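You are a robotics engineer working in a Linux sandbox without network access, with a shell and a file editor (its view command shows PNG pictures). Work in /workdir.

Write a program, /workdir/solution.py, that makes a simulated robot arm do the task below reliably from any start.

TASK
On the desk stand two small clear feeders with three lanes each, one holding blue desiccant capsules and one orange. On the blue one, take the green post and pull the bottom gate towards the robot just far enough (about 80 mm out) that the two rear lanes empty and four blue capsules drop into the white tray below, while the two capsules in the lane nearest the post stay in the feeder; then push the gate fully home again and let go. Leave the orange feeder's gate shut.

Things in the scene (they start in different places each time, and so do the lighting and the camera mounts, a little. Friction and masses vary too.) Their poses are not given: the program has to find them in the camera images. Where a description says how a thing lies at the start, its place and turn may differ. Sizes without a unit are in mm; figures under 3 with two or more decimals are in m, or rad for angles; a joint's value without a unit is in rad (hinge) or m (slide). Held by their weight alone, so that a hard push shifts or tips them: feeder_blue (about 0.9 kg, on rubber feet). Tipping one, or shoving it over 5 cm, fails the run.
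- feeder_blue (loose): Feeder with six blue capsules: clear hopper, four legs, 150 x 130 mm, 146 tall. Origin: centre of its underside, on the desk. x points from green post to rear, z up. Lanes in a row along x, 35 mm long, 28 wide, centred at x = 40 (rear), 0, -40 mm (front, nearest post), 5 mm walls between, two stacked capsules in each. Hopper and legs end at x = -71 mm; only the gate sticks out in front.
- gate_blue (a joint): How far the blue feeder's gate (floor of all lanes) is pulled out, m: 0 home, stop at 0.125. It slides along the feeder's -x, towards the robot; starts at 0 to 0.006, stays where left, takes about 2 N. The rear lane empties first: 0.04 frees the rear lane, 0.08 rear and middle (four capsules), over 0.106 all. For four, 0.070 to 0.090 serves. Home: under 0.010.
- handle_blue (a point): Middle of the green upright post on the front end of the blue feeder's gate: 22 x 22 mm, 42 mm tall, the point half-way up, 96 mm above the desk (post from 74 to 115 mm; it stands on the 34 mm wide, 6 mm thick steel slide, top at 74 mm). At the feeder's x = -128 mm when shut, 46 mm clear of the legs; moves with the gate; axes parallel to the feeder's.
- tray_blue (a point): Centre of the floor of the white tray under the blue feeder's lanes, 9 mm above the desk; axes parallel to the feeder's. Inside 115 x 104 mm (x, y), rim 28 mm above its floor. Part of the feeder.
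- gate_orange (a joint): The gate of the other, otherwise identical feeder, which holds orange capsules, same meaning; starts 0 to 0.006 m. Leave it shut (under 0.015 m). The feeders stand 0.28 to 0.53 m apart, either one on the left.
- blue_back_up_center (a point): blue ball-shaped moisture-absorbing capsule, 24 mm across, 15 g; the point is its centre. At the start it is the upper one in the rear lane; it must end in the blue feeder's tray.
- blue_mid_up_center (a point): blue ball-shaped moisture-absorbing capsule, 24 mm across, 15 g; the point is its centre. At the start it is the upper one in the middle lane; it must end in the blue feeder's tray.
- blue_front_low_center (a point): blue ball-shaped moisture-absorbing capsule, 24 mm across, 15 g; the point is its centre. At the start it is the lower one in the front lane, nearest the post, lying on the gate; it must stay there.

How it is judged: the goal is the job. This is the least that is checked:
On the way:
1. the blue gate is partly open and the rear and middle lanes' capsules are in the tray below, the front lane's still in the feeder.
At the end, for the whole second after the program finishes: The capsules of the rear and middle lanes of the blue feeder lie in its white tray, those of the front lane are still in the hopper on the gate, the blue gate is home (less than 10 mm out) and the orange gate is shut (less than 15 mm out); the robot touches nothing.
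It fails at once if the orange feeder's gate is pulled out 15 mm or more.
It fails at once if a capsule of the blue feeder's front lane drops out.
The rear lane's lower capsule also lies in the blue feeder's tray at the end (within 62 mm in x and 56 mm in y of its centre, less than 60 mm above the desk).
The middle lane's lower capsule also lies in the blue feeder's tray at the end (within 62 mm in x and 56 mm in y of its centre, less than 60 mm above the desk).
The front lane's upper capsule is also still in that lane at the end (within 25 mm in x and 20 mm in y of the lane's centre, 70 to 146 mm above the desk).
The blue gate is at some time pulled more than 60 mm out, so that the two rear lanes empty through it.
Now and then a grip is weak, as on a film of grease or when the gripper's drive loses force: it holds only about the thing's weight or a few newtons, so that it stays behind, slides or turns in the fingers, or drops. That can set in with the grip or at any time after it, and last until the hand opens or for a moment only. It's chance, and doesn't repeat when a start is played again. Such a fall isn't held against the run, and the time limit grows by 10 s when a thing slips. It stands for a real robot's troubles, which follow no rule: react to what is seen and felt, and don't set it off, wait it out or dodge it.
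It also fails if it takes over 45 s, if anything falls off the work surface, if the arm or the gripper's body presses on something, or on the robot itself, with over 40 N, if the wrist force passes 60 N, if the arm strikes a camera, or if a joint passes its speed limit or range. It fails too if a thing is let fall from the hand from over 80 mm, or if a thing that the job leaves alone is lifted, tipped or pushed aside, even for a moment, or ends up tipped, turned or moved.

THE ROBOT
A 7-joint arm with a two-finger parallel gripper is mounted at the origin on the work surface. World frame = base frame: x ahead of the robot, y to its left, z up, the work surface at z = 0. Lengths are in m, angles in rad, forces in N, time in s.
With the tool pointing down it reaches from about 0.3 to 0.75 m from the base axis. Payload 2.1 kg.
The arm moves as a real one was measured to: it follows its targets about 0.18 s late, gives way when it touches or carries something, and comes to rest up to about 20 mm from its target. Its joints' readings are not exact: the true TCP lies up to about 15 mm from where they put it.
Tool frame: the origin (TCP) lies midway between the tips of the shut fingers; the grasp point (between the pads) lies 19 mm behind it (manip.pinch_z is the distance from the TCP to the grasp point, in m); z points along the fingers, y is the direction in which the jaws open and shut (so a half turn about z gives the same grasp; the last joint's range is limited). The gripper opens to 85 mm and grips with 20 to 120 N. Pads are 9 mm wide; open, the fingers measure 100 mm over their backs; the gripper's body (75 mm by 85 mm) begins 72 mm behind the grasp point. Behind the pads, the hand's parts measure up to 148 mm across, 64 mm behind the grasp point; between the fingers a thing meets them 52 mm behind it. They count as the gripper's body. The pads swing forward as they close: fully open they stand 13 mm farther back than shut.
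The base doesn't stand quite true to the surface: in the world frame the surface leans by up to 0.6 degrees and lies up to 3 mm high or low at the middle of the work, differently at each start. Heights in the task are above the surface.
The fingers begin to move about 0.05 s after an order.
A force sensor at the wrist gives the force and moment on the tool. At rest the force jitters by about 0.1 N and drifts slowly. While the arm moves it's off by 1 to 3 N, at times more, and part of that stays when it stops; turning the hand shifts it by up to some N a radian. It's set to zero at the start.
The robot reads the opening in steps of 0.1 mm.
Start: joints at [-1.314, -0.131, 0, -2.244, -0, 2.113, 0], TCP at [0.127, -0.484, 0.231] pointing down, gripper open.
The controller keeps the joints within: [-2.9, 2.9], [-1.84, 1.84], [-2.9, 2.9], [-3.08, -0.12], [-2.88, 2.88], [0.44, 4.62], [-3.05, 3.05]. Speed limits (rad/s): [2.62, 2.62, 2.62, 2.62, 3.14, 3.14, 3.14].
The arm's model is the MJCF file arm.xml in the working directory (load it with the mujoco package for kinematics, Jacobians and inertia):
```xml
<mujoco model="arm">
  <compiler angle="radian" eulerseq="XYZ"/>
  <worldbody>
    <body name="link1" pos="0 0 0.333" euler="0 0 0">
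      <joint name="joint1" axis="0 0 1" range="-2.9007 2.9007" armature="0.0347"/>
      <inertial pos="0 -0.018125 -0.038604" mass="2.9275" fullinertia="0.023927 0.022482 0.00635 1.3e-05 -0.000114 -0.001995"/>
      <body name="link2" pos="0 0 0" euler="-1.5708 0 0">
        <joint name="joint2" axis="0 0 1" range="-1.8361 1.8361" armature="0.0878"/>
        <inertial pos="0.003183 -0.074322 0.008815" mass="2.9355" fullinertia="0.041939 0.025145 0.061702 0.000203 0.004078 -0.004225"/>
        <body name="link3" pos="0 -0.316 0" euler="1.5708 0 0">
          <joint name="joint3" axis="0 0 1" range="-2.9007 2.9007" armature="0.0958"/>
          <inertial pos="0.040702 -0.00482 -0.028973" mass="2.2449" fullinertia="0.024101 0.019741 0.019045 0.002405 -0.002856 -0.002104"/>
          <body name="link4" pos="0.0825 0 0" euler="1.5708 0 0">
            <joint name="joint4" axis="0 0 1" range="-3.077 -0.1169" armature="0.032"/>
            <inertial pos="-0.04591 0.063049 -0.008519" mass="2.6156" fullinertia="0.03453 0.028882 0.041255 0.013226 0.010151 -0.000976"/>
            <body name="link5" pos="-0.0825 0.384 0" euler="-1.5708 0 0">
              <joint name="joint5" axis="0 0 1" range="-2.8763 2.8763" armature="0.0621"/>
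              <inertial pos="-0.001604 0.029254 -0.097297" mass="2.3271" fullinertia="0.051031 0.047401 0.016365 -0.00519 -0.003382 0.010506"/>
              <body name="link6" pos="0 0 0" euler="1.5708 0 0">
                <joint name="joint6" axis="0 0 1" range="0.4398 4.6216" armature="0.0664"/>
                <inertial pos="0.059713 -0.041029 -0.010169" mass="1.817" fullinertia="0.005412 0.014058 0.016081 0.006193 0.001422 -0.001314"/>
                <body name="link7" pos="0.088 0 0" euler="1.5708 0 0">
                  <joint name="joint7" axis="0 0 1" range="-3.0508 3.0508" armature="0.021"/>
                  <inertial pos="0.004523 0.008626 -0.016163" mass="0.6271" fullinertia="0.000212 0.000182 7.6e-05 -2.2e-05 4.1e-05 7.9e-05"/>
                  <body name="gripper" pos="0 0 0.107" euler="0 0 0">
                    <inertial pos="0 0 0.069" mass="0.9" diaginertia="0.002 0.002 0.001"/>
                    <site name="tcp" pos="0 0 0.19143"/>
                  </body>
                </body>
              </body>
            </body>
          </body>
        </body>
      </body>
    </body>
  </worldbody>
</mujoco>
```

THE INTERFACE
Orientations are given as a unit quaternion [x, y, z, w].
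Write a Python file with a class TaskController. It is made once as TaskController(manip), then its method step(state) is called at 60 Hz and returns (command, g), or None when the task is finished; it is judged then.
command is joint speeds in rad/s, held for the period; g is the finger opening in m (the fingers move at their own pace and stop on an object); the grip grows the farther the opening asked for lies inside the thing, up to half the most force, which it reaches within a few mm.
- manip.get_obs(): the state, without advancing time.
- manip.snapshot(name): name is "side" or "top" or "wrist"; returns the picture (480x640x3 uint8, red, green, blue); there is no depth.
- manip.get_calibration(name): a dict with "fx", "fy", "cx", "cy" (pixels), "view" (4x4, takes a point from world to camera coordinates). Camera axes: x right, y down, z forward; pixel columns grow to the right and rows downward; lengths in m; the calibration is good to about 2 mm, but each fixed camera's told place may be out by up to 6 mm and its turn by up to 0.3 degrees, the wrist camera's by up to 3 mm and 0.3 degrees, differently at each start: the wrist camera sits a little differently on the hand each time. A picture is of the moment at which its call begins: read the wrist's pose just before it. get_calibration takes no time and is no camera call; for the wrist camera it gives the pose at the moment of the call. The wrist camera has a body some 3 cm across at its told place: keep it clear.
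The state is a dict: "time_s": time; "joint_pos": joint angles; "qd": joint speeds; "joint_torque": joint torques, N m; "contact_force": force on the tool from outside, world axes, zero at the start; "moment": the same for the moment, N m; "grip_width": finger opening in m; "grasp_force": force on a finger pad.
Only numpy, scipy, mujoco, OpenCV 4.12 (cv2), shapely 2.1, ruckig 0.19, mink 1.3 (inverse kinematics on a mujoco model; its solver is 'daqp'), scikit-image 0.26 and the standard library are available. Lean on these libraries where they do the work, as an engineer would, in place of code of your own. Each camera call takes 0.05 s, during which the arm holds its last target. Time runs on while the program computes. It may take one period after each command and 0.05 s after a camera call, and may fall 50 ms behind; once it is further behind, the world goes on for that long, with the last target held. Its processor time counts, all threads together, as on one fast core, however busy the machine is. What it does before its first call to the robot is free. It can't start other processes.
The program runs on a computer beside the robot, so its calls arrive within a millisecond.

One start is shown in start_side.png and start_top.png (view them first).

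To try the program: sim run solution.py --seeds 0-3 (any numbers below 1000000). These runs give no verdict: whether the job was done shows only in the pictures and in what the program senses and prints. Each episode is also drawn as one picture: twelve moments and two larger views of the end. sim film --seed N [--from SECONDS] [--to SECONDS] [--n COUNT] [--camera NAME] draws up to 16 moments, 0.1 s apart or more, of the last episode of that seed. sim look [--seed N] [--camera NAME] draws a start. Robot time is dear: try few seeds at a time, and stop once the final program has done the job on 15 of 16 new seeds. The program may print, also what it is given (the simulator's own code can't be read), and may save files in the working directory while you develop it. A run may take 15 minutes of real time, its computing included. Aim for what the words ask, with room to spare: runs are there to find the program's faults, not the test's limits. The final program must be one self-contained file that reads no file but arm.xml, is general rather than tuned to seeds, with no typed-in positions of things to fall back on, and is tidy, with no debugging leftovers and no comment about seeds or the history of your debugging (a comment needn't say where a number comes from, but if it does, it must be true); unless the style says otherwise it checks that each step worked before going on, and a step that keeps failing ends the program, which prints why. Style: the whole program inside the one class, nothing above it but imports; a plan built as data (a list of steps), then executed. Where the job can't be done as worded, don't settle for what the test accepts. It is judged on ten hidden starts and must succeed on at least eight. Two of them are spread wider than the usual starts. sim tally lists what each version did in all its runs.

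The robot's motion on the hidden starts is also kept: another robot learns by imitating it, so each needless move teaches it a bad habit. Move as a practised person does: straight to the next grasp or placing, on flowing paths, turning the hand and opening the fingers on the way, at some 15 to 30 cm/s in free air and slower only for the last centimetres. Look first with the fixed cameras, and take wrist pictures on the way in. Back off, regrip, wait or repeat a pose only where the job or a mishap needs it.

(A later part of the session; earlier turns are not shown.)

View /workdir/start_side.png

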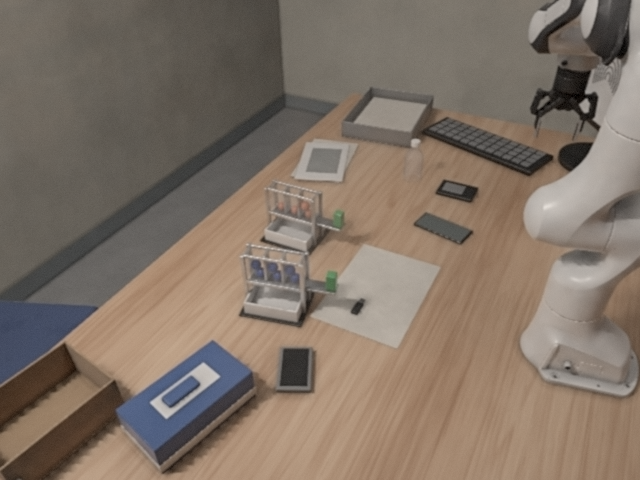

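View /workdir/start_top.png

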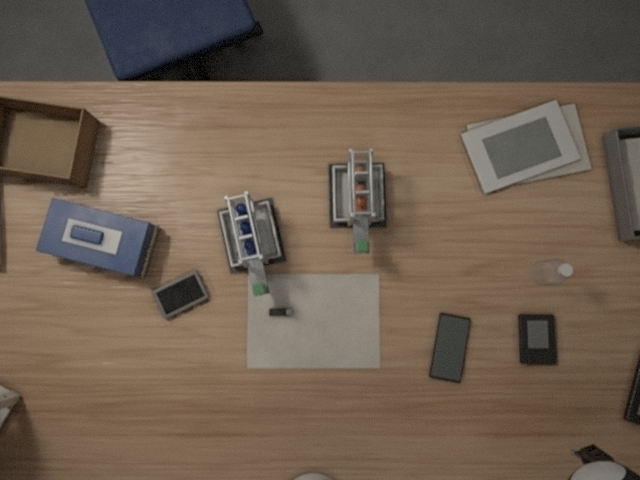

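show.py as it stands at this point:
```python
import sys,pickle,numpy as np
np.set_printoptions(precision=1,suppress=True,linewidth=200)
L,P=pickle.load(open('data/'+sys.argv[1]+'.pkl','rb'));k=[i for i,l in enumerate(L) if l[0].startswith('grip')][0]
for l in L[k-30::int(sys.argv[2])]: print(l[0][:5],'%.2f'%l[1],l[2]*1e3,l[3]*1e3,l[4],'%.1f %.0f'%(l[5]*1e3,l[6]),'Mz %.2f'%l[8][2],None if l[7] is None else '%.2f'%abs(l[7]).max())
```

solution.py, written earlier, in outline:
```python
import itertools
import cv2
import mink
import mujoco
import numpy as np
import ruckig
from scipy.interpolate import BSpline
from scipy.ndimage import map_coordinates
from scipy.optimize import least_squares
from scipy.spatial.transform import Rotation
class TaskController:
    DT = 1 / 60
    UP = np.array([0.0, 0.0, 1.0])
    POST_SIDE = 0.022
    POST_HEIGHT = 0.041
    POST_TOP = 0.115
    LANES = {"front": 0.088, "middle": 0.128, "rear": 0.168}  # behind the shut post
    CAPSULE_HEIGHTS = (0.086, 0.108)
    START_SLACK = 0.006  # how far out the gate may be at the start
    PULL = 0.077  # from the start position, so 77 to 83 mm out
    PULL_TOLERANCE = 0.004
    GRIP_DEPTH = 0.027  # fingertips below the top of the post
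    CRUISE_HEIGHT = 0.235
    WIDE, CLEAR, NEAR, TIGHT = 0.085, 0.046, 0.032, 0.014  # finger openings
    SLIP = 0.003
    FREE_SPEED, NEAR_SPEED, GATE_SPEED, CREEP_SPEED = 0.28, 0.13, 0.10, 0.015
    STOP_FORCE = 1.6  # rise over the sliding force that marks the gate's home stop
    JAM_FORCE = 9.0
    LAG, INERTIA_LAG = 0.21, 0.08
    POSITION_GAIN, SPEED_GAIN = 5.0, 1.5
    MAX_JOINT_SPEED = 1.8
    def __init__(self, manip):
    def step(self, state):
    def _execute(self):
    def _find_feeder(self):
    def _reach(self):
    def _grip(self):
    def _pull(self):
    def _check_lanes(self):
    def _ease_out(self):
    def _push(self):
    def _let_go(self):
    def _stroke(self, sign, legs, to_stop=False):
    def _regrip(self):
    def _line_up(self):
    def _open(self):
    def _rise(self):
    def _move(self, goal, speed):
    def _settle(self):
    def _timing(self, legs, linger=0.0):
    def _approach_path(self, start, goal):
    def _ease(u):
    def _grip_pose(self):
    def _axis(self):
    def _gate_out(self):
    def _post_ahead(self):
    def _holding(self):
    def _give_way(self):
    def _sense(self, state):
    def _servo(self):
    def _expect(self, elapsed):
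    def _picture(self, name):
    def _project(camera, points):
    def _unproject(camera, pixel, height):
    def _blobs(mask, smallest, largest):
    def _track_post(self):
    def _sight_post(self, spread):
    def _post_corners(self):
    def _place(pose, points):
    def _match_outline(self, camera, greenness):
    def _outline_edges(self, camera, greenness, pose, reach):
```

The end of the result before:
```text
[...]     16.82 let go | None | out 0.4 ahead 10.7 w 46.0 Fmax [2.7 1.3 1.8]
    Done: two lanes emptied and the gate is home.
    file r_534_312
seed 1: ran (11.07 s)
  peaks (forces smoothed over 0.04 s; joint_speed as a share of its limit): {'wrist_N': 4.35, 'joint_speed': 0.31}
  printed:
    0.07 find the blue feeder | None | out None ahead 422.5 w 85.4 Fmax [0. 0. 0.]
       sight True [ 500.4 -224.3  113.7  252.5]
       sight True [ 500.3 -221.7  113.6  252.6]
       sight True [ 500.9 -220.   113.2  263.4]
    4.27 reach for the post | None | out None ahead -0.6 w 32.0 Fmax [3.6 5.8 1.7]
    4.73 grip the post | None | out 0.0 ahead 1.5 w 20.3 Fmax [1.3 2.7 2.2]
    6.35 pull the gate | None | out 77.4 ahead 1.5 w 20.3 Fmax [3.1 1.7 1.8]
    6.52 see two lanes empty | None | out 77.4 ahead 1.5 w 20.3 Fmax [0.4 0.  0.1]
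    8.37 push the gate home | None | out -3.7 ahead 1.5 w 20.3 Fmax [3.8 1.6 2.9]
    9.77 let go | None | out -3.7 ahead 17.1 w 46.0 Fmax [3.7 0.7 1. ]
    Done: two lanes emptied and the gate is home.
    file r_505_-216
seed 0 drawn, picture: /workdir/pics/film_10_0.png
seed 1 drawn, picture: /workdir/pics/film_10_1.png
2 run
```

```bash
cd /workdir; python show.py r_505_-216 5; python - <<'E'
import pickle,numpy as np,cv2
np.set_printoptions(precision=1,suppress=True,linewidth=200)
L,P=pickle.load(open('data/r_534_312.pkl','rb'))
for l in L[230:400:6]+L[570:800:5]: print(l[0][:5],'%.2f'%l[1],l[2]*1e3,l[3]*1e3,l[4],'%.1f %.0f'%(l[5]*1e3,l[6]),'Mz %.2f'%l[8][2])
rows=[]
for f in('r_534_312','r_505_-216'):
    L,P=pickle.load(open(f'data/{f}.pkl','rb'))
    w=[p for p in P if p[0]=='wrist' and not p[1].startswith('reach')][:2]
    r=[cv2.resize(p[4][220:400,280:460],(480,480),interpolation=cv2.INTER_CUBIC) for p in w]
    from solution import TaskController as T
    for p in P:
        if p[1].startswith('see'):
            q=p[5];u=T._project(p[3],np.r_[q[:2]+.2*np.r_[np.cos(q[3]),np.sin(q[3])],.07]).astype(int)
            r.append(cv2.resize(p[4][u[1]-60:u[1]+60,u[0]-60:u[0]+60],(480,480),interpolation=cv2.INTER_CUBIC))
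    rows.append(np.hstack(r))
cv2.imwrite('m.png',np.vstack(rows)[...,::-1])
E
```

View /workdir/m.png

View /workdir/pics/film_10_0.png

```text
reach 3.77 [ 0.1  0.5 -2. ] [-0.2 -0.6  2. ] [ 2.4  5.5 -0.8] 33.6 0 Mz 0.09 0.28
reach 3.85 [-0.3  0.5 -7.6] [ 0.2 -0.6  7.6] [ 2.   4.8 -0.1] 32.0 3 Mz 0.13 0.10
reach 3.93 [ 0.6 -0.6 -5.4] [-0.7  0.4  5.4] [ 1.8  5.3 -0.7] 32.0 0 Mz 0.10 0.07
reach 4.02 [ 2.5 -2.1 -0.4] [-2.6  2.   0.4] [ 1.9  5.3 -0.4] 32.0 0 Mz 0.09 0.15
reach 4.10 [ 3.7 -3.1  3.2] [-3.8  2.9 -3.2] [2.3 5.7 0.3] 32.0 0 Mz 0.09 0.06
reach 4.18 [ 2.6 -2.2  2.7] [-2.7  2.1 -2.6] [2.4 4.9 0.4] 32.0 0 Mz 0.08 0.05
grip  4.27 [ 0.6 -0.5  0.5] [-0.6  0.4 -0.5] [0. 0. 0.] 32.0 0 Mz 0.10 0.07
grip  4.35 [-0.7  0.4 -1.2] [ 0.6 -0.6  1.2] [-0.3  0.4 -0.4] 31.0 0 Mz 0.11 0.03
grip  4.43 [-0.7  0.5 -1.3] [ 0.6 -0.6  1.4] [-0.2  0.3 -0.2] 27.6 0 Mz 0.09 0.01
grip  4.52 [-0.7  0.5 -1.3] [ 0.6 -0.6  1.4] [-0.7  1.6  0.5] 24.3 1 Mz 0.10 0.03
grip  4.60 [-0.4  0.8 -1.1] [ 0.4 -0.4  1.4] [-1.3  2.6  2.2] 21.4 26 Mz 0.10 0.03
grip  4.68 [-0.2  0.6 -0.6] [ 0.3 -0.   1.1] [-0.5  0.4 -0.5] 20.3 59 Mz 0.10 0.01
pull  4.82 [-1.5 -0.5 -0.6] [ 0.2 -0.1  0.9] [-0.1  0.3 -1.4] 20.3 59 Mz 0.10 0.01
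pull  4.90 [-1.5 -0.5 -0.6] [-0.5 -0.   0.6] [-0.1  0.2 -1.4] 20.3 59 Mz 0.10 0.05
pull  4.98 [-1.5 -0.5 -0.6] [-3.1 -0.   0.4] [-0.2  0.2 -1.4] 20.3 59 Mz 0.09 0.15
pull  5.07 [-1.5 -0.5 -0.6] [-8.3 -0.   0.2] [-0.2  0.2 -1.4] 20.3 59 Mz 0.09 0.30
pull  5.15 [-1.6 -0.7 -0.6] [-15.5   0.1  -0. ] [ 1.   0.8 -1.4] 20.3 59 Mz 0.08 0.47
pull  5.23 [-2.8 -1.1 -0.7] [-22.5   0.7   0. ] [2.5 1.6 0. ] 20.3 59 Mz 0.12 0.53
pull  5.32 [-7.9 -1.7 -0.7] [-25.7   1.5   0. ] [3.1 1.6 0.8] 20.3 59 Mz 0.19 0.38
pull  5.40 [-17.4  -2.2  -0.7] [-24.4   2.3   0.1] [2.9 1.6 0.8] 20.3 59 Mz 0.27 0.17
pull  5.48 [-29.1  -2.   -0.7] [-21.1   2.3   0.1] [ 2.3  1.1 -0.1] 20.3 59 Mz 0.29 0.07
pull  5.57 [-39.5  -1.7  -0.8] [-18.8   2.1   0.2] [ 2.   0.1 -0.5] 20.3 59 Mz 0.28 0.15
pull  5.65 [-47.2  -1.   -0.8] [-18.5   1.3   0.1] [ 1.6  0.1 -1.8] 20.3 59 Mz 0.25 0.26
pull  5.73 [-52.7  -0.5  -0.8] [-18.6   0.8  -0.2] [ 1.7 -0.4 -1.4] 20.3 59 Mz 0.17 0.27
pull  5.82 [-58.4  -0.6  -0.9] [-16.8   0.9  -0.2] [ 2.2  0.1 -0.4] 20.3 59 Mz 0.17 0.16
pull  5.90 [-65.5  -0.6  -0.8] [-11.9   0.9  -0.2] [ 2.1  0.4 -0.2] 20.3 59 Mz 0.17 0.02
pull  5.98 [-72.7  -0.5  -0.8] [-5.3  0.9 -0.3] [ 1.  -0.2 -0.5] 20.3 59 Mz 0.19 0.11
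pull  6.07 [-77.6  -0.3  -0.8] [-0.4  0.6 -0.3] [ 1.  -0.9 -0.6] 20.3 59 Mz 0.16 0.09
pull  6.15 [-78.9   0.3  -0.8] [ 0.9 -0.1 -0.4] [ 1.1 -0.4 -1.6] 20.3 59 Mz 0.10 0.03
pull  6.23 [-78.9   0.4  -0.8] [ 0.8 -0.2 -0.4] [-0.2 -0.1 -0.1] 20.3 59 Mz 0.07 0.02
pull  6.32 [-78.9   0.4  -0.8] [ 0.8 -0.2 -0.4] [-0.4 -0.  -0.1] 20.3 59 Mz 0.05 0.01
push  6.55 [-1.5 -0.4 -0.8] [ 0.9 -0.2 -0.4] [-0.4  0.  -0. ] 20.3 59 Mz 0.07 0.02
push  6.63 [-1.5 -0.4 -0.8] [ 1.6 -0.2 -0.4] [-0.3  0.1  0. ] 20.3 59 Mz 0.06 0.06
push  6.72 [-1.5 -0.4 -0.8] [ 4.2 -0.2 -0.4] [-0.3  0.   0. ] 20.3 59 Mz 0.07 0.15
push  6.80 [-1.5 -0.4 -0.8] [ 9.4 -0.2 -0.4] [-0.5  0.   0. ] 20.3 59 Mz 0.06 0.28
push  6.88 [-1.3 -0.2 -0.8] [16.6 -0.4 -0.4] [-1.5 -0.3  0.2] 20.3 59 Mz 0.03 0.43
push  6.97 [-0.1  0.3 -0.6] [23.6 -0.9 -0.7] [-2.2 -0.8 -1.1] 20.3 59 Mz -0.14 0.53
push  7.05 [ 4.4  1.  -0.6] [27.4 -1.8 -1.1] [-2.8 -1.5 -2.9] 20.3 59 Mz -0.36 0.44
push  7.13 [14.   0.8 -0.7] [26.1 -1.8 -1.4] [-3.3 -0.6 -1.4] 20.3 59 Mz -0.29 0.23
push  7.22 [26.2  0.8 -0.8] [22.3 -1.7 -1.5] [-2.4 -0.5 -1.1] 20.3 59 Mz -0.24 0.09
push  7.30 [37.5  0.4 -0.9] [19.  -1.4 -1.4] [-1.7 -0.6 -0. ] 20.3 60 Mz -0.21 0.13
push  7.38 [45.9 -0.5 -1. ] [17.2 -0.4 -1.3] [-1.5  0.3  1.6] 20.3 60 Mz -0.10 0.22
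push  7.47 [51.5 -0.9 -0.9] [16.7  0.  -0.9] [-1.5  0.9  2.2] 20.3 60 Mz -0.02 0.27
push  7.55 [56.4 -0.7 -0.9] [15.  -0.1 -0.7] [-2.1  0.2  1.2] 20.3 59 Mz 0.03 0.19
push  7.63 [62.4 -0.6 -0.9] [10.8 -0.2 -0.5] [-2.2 -0.   0.9] 20.3 59 Mz 0.05 0.05
push  7.72 [68.8 -0.6 -1. ] [ 5.7 -0.3 -0.2] [-1.7 -0.3  1.7] 20.3 59 Mz 0.04 0.06
push  7.80 [73.5 -0.6 -1. ] [ 2.2 -0.2  0.2] [-1.3  0.   2.5] 20.3 60 Mz 0.08 0.04
push  7.88 [75.4 -0.8 -0.9] [ 1.6 -0.   0.6] [-1.   0.7  2.3] 20.3 60 Mz 0.10 0.06
push  7.97 [75.5 -0.8 -0.8] [2.8 0.  0.9] [-0.9  0.3  1.5] 20.3 59 Mz 0.11 0.12
push  8.05 [75.5 -0.8 -0.8] [3.9 0.  1. ] [-1.4  0.3  1.1] 20.3 59 Mz 0.15 0.12
push  8.13 [76.1 -0.8 -0.7] [4.6 0.  1. ] [-1.7 -0.   0.5] 20.3 59 Mz 0.17 0.07
push  8.22 [77.  -0.5 -0.6] [ 4.9 -0.3  1. ] [-2.7  0.3  0.5] 20.3 59 Mz 0.08 0.06
push  8.30 [78.3 -0.1 -0.5] [ 1.8 -0.7  0.9] [-3.7  0.5  0.6] 20.3 59 Mz 0.02 0.15
let g 8.43 [-1.  -0.5 -0.5] [-2.3 -0.9  0.9] [-3.5  0.5  0.5] 20.3 59 Mz -0.02 0.04
let g 8.52 [-1.  -0.6 -0.7] [-2.3 -0.9  1.1] [-0.8  0.2 -0.5] 26.2 0 Mz 0.07 0.08
let g 8.60 [-0.6 -0.5 -0.6] [-2.7 -0.9  1. ] [-0.2  0.4 -0.1] 38.7 0 Mz 0.10 0.08
let g 8.68 [-0.5 -0.6 -0.5] [-2.9 -0.8  1.1] [-0.2  0.3  0.1] 46.0 0 Mz 0.11 0.06
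let g 8.77 [-0.5 -0.6 -0.5] [-3.1 -0.8  2.4] [-0.   0.3  0.1] 46.0 0 Mz 0.09 0.11
let g 8.85 [-0.8 -1.  -0.5] [-3.6 -0.4  5.9] [-0.1  0.3  0.2] 46.0 0 Mz 0.10 0.21
let g 8.93 [-1.3 -1.6 -0.4] [-4.5  0.2 12.1] [-0.3  0.3 -0.1] 46.0 0 Mz 0.08 0.34
let g 9.02 [-1.2 -2.5  0.9] [-6.4  1.1 19.4] [-0.2  0.1 -0.8] 46.0 0 Mz 0.08 0.42
let g 9.10 [-1.2 -3.1  5.5] [-8.6  1.7 24.7] [ 0.2 -0.2 -1. ] 46.0 0 Mz 0.08 0.35
let g 9.18 [-3.2 -2.3 14.1] [-8.8  0.9 26.2] [ 0.4  0.2 -0.8] 46.0 0 Mz 0.09 0.20
let g 9.27 [-6.1 -1.8 26.5] [-7.8  0.4 23. ] [ 0.3  0.4 -0.6] 46.0 0 Mz 0.09 0.10
let g 9.35 [-8.2 -2.8 39.8] [-7.3  1.4 17.2] [0.  0.2 0.4] 46.0 0 Mz 0.09 0.15
let g 9.43 [-10.4  -3.7  50. ] [-6.4  2.3 12.9] [-0.1  0.1  1. ] 46.0 0 Mz 0.08 0.20
let g 9.52 [-13.5  -2.8  54.8] [-4.1  1.4 12.2] [-0.2  0.2  0.9] 46.0 0 Mz 0.10 0.17
let g 9.60 [-16.1  -1.   56.3] [-2.1 -0.4 13.1] [-0.2  0.6  0.3] 46.0 0 Mz 0.09 0.20
let g 9.68 [-16.9  -0.4  58.3] [-1.5 -1.  12. ] [ 0.2  0.1 -0.4] 46.0 0 Mz 0.08 0.14
let g 9.77 [-17.1  -0.7  62.6] [-1.2 -0.7  7.7] [ 0.1  0.3 -0.1] 46.0 0 Mz 0.10 None
reach 3.90 [ -8.6 -38.1 131.5] [  0.7  23.6 -13.6] [-3.5 -3.4 -0.4] 85.0 0 Mz 0.05
reach 4.00 [-12.6 -20.7 124.5] [  6.5  11.9 -18.3] [-5.4 -1.7 -0.3] 85.0 0 Mz 0.04
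reach 4.15 [-28.3  -8.6 123.8] [  9.4   6.1 -22.3] [-5.3 -2.5 -0.3] 85.0 0 Mz 0.05
reach 4.25 [-21.6 -10.  116.3] [  9.4   8.7 -30.4] [-4.5 -3.8  0.5] 85.0 0 Mz 0.03
reach 4.35 [-16.6  -7.8 104.7] [  9.2   7.1 -33.7] [-4.5 -4.1  0.5] 85.0 0 Mz 0.04
reach 4.45 [-13.6  -1.9  87.2] [  9.4   1.6 -30.5] [-5.1 -3.   0.2] 85.0 0 Mz 0.05
reach 4.60 [-4.5  2.3 55.2] [  6.1  -2.7 -16.1] [-4.8 -2.4 -0.9] 78.1 0 Mz 0.05
reach 4.70 [ 0.   1.1 44. ] [  1.6  -1.3 -16.7] [-4.6 -3.3 -1.4] 69.3 0 Mz 0.04
reach 4.80 [ 3.8  0.  39.5] [ -2.7  -0.1 -22.3] [-4.5 -3.8 -0.7] 57.0 0 Mz 0.05
reach 4.95 [ 6.   1.5 30.4] [ -4.2  -2.3 -21.1] [-4.3 -3.1  0.3] 53.3 0 Mz 0.03
reach 5.05 [ 4.2  1.4 19.3] [ -3.1  -1.9 -15.3] [-4.5 -3.2  0. ] 47.1 0 Mz 0.03
reach 5.15 [3.  0.3 7.7] [-2.4 -0.5 -6.9] [-5.3 -3.7 -1.2] 39.4 0 Mz 0.05
reach 5.25 [2.8 0.1 1.7] [-2.5 -0.3 -1.8] [-4.5 -3.8 -1.3] 32.4 0 Mz 0.02
reach 5.35 [3.  0.9 2. ] [-2.8 -1.  -2.1] [-4.5 -3.1 -0.5] 32.0 0 Mz 0.04
reach 5.45 [2.6 1.7 2.8] [-2.4 -1.8 -2.9] [-4.6 -3.2  0.1] 32.0 0 Mz 0.04
reach 5.55 [1.7 1.4 1.9] [-1.5 -1.5 -2. ] [-4.4 -3.2  0.3] 32.0 0 Mz 0.04
reach 5.65 [1.4 1.1 0.9] [-1.2 -1.3 -1. ] [-5.4 -3.8  3.6] 32.0 2 Mz 0.04
reach 5.75 [1.3 1.1 1. ] [-1.1 -1.2 -1.1] [-4.3 -3.5  2. ] 32.0 1 Mz 0.05
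reach 5.85 [1.3 1.1 1. ] [-1.1 -1.2 -1.1] [-4.1 -3.2  2. ] 32.0 1 Mz 0.06
reach 5.95 [1.3 1.1 0.9] [-1.1 -1.2 -1. ] [-3.9 -3.2  2.4] 32.0 1 Mz 0.05
reach 6.05 [1.3 1.1 0.9] [-1.1 -1.2 -1. ] [-4.  -3.3  3.1] 32.0 2 Mz 0.04
reach 6.15 [1.3 1.  0.8] [-1.1 -1.1 -1. ] [-4.  -3.2  3.5] 32.0 2 Mz 0.05
reach 6.25 [1.3 1.  0.8] [-1.  -1.1 -0.9] [-3.9 -3.1  3.8] 32.0 2 Mz 0.04
reach 6.35 [1.2 1.  0.8] [-1.  -1.1 -0.9] [-3.7 -2.9  3.9] 32.0 2 Mz 0.04
reach 6.45 [1.2 1.  0.8] [-1.  -1.1 -0.9] [-3.5 -2.8  4. ] 32.0 2 Mz 0.06
reach 6.55 [1.2 1.  0.8] [-1.  -1.1 -0.9] [-3.2 -2.7  4.2] 32.0 2 Mz 0.08
reach 6.65 [1.2 0.9 0.8] [-0.9 -1.  -0.9] [-3.1 -2.5  4.4] 32.0 2 Mz 0.05
reach 6.75 [1.1 0.9 0.8] [-0.9 -1.  -0.9] [-2.9 -2.3  4.6] 32.0 2 Mz 0.07
reach 6.85 [1.1 0.9 0.7] [-0.9 -1.  -0.8] [-2.9 -2.1  4.7] 32.0 2 Mz 0.05
reach 9.87 [-0.7 -3.  22.4] [ 1.9  1.7 -9. ] [-4.6 -3.3 -0.9] 54.4 0 Mz 0.03
reach 9.95 [-0.3 -1.3 13.1] [ 1.2  0.4 -5.7] [-4.7 -2.9 -1.9] 48.1 0 Mz 0.02
reach 10.03 [ 0.1 -0.5 11. ] [ 0.5 -0.2 -7.7] [-5.  -3.  -1.7] 37.3 0 Mz 0.02
reach 10.12 [ 0.9  0.  11.6] [ -0.5  -0.4 -10.8] [-4.5 -2.8  0. ] 36.0 0 Mz 0.04
reach 10.20 [ 1.5  0.2 11. ] [ -1.3  -0.5 -10.9] [-4.5 -2.9  0.3] 36.4 0 Mz 0.04
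reach 10.28 [1.4 0.1 7.3] [-1.2 -0.2 -7.3] [-4.6 -3.2  0.5] 35.8 0 Mz 0.04
grip  10.37 [ 0.6 -0.5  0.9] [-0.5  0.3 -1. ] [0. 0. 0.] 34.3 0 Mz 0.03
grip  10.45 [ 0.5 -0.5 -0.7] [-0.3  0.1  2.3] [-1.7 -3.   7.7] 31.4 6 Mz 0.03
grip  10.53 [2.  0.  1.7] [-1.8 -0.7  1.4] [ 0.5 -0.6  4.2] 27.6 0 Mz 0.03
grip  10.62 [ 2.  -0.1  1.9] [-1.7 -0.8  1.8] [ 0.3 -2.1  2.8] 24.3 1 Mz 0.07
grip  10.70 [ 1.9 -0.3  1.8] [-1.5 -1.1  2.8] [-0.2 -3.6  5.4] 21.3 24 Mz 0.00
grip  10.78 [ 1.9 -0.3  2. ] [-1.5 -1.9  3.6] [-0.3 -3.4  4.4] 20.3 59 Mz 0.02
pull  10.92 [ 0.3 -4.8  2.1] [-1.5 -2.4  4.4] [ 0.4 -2.7  2.9] 20.3 59 Mz -0.02
pull  11.00 [ 0.3 -4.8  2.1] [-2.1 -2.8  4.7] [ 0.9 -2.1  1.6] 20.3 59 Mz -0.00
pull  11.08 [ 0.3 -4.8  2.2] [-4.7 -3.   4.7] [ 1.3 -1.3 -0.3] 20.3 59 Mz -0.03
pull  11.17 [ 0.2 -4.9  2.2] [-9.8 -3.   4.5] [ 1.5 -0.2 -2. ] 20.3 59 Mz -0.01
pull  11.25 [-0.9 -5.2  2.2] [-16.   -2.6   3.8] [ 1.9  1.2 -3.3] 20.3 59 Mz 0.01
pull  11.33 [-4.7 -6.2  2.2] [-20.4  -1.5   3. ] [ 2.3  1.  -4. ] 20.3 59 Mz 0.02
pull  11.42 [-12.1  -7.5   2.6] [-21.4  -0.2   1.8] [ 2.7  0.2 -4.4] 20.3 59 Mz -0.05
pull  11.50 [-21.5  -8.1   3.4] [-20.3   0.5  -0.1] [ 2.3  0.1 -4.8] 20.3 59 Mz -0.02
pull  11.58 [-31.1  -7.7   3.8] [-19.1  -0.   -1.6] [ 1.6  0.5 -4.8] 20.3 59 Mz 0.01
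pull  11.67 [-39.9  -7.2   2.7] [-18.5  -0.5  -1.4] [ 1.4  0.3 -4.1] 20.3 59 Mz -0.06
pull  11.75 [-46.4  -6.7   2.1] [-19.3  -1.   -1.2] [ 1.8 -0.4 -1.6] 20.3 60 Mz -0.07
pull  11.83 [-52.3  -7.4   2. ] [-19.   -0.3  -1.7] [ 1.9  0.7 -2.9] 20.3 59 Mz 0.00
pull  11.92 [-59.   -7.3   1.9] [-16.3  -0.4  -2.1] [ 2.5  0.6 -1.8] 20.3 60 Mz -0.00
pull  12.00 [-66.8  -7.    1.8] [-10.6  -0.6  -2.3] [ 2.3  0.2 -1.3] 20.3 60 Mz 0.03
pull  12.08 [-73.7  -7.    1.8] [-4.3 -0.7 -2.3] [ 1.5  0.4 -0.6] 20.3 60 Mz 0.02
pull  12.17 [-77.5  -7.1   1.7] [-0.5 -0.5 -2.3] [ 1.   0.9 -0.7] 20.3 60 Mz 0.03
pull  12.25 [-77.8  -7.2   1.7] [-0.3 -0.2 -2.2] [-0.1  1.8  0.6] 20.3 60 Mz 0.03
pull  12.33 [-77.8  -7.1   1.7] [-0.3  0.1 -2.2] [-0.4  2.1  0.8] 20.3 60 Mz 0.06
pull  12.42 [-77.9  -7.1   1.6] [-0.4  0.5 -2.1] [0.3 2.1 0.6] 20.3 60 Mz 0.10
push  12.65 [ 0.5 -4.4  1.6] [-0.3  0.7 -2.1] [1.3 2.1 0.4] 20.3 60 Mz 0.12
push  12.73 [ 0.5 -4.4  1.6] [ 0.3  1.1 -2.1] [1.5 2.  0.3] 20.3 60 Mz 0.13
push  12.82 [ 0.4 -4.3  1.6] [ 3.   1.4 -2.1] [1.6 1.9 0.4] 20.3 60 Mz 0.12
push  12.90 [ 0.5 -4.4  1.6] [ 8.1  1.7 -2. ] [1.2 1.9 0.9] 20.3 60 Mz 0.16
push  12.98 [ 0.5 -4.4  1.6] [15.2  2.1 -1.8] [0.  2.2 1.6] 20.3 60 Mz 0.15
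push  13.07 [ 1.1 -4.4  1.7] [22.8  2.5 -1.5] [-1.7  2.   2. ] 20.3 60 Mz 0.17
push  13.15 [ 5.2 -4.3  1.7] [27.   2.5 -1.1] [-2.8  0.6  2.6] 20.3 60 Mz 0.30
push  13.23 [14.  -4.1  1.7] [26.5  2.4 -0.7] [-3.2  1.   2.2] 20.3 60 Mz 0.39
push  13.32 [26.3 -4.1  1.7] [22.5  2.5 -0.2] [-2.6  0.6  2.6] 20.3 60 Mz 0.30
push  13.40 [38.7 -4.3  1.8] [18.2  2.6  0.4] [-1.6  0.1  3.5] 20.3 60 Mz 0.26
push  13.48 [47.5 -4.3  1.8] [16.4  2.6  1.3] [-1.4 -0.9  4.3] 20.3 60 Mz 0.26
push  13.57 [52.2 -3.9  1.9] [16.9  2.1  2. ] [-1.5 -1.6  3.5] 20.3 61 Mz 0.16
push  13.65 [55.5 -3.5  2.2] [17.1  1.3  2.3] [-2.1 -2.2  2.1] 20.3 60 Mz 0.06
push  13.73 [60.4 -3.5  2.3] [14.3  1.1  2.5] [-4.1 -1.2  2.2] 20.3 60 Mz 0.02
push  13.82 [66.4 -3.1  2.4] [5.6 0.6 2.7] [-4.1 -0.9  0.8] 20.3 60 Mz 0.12
```

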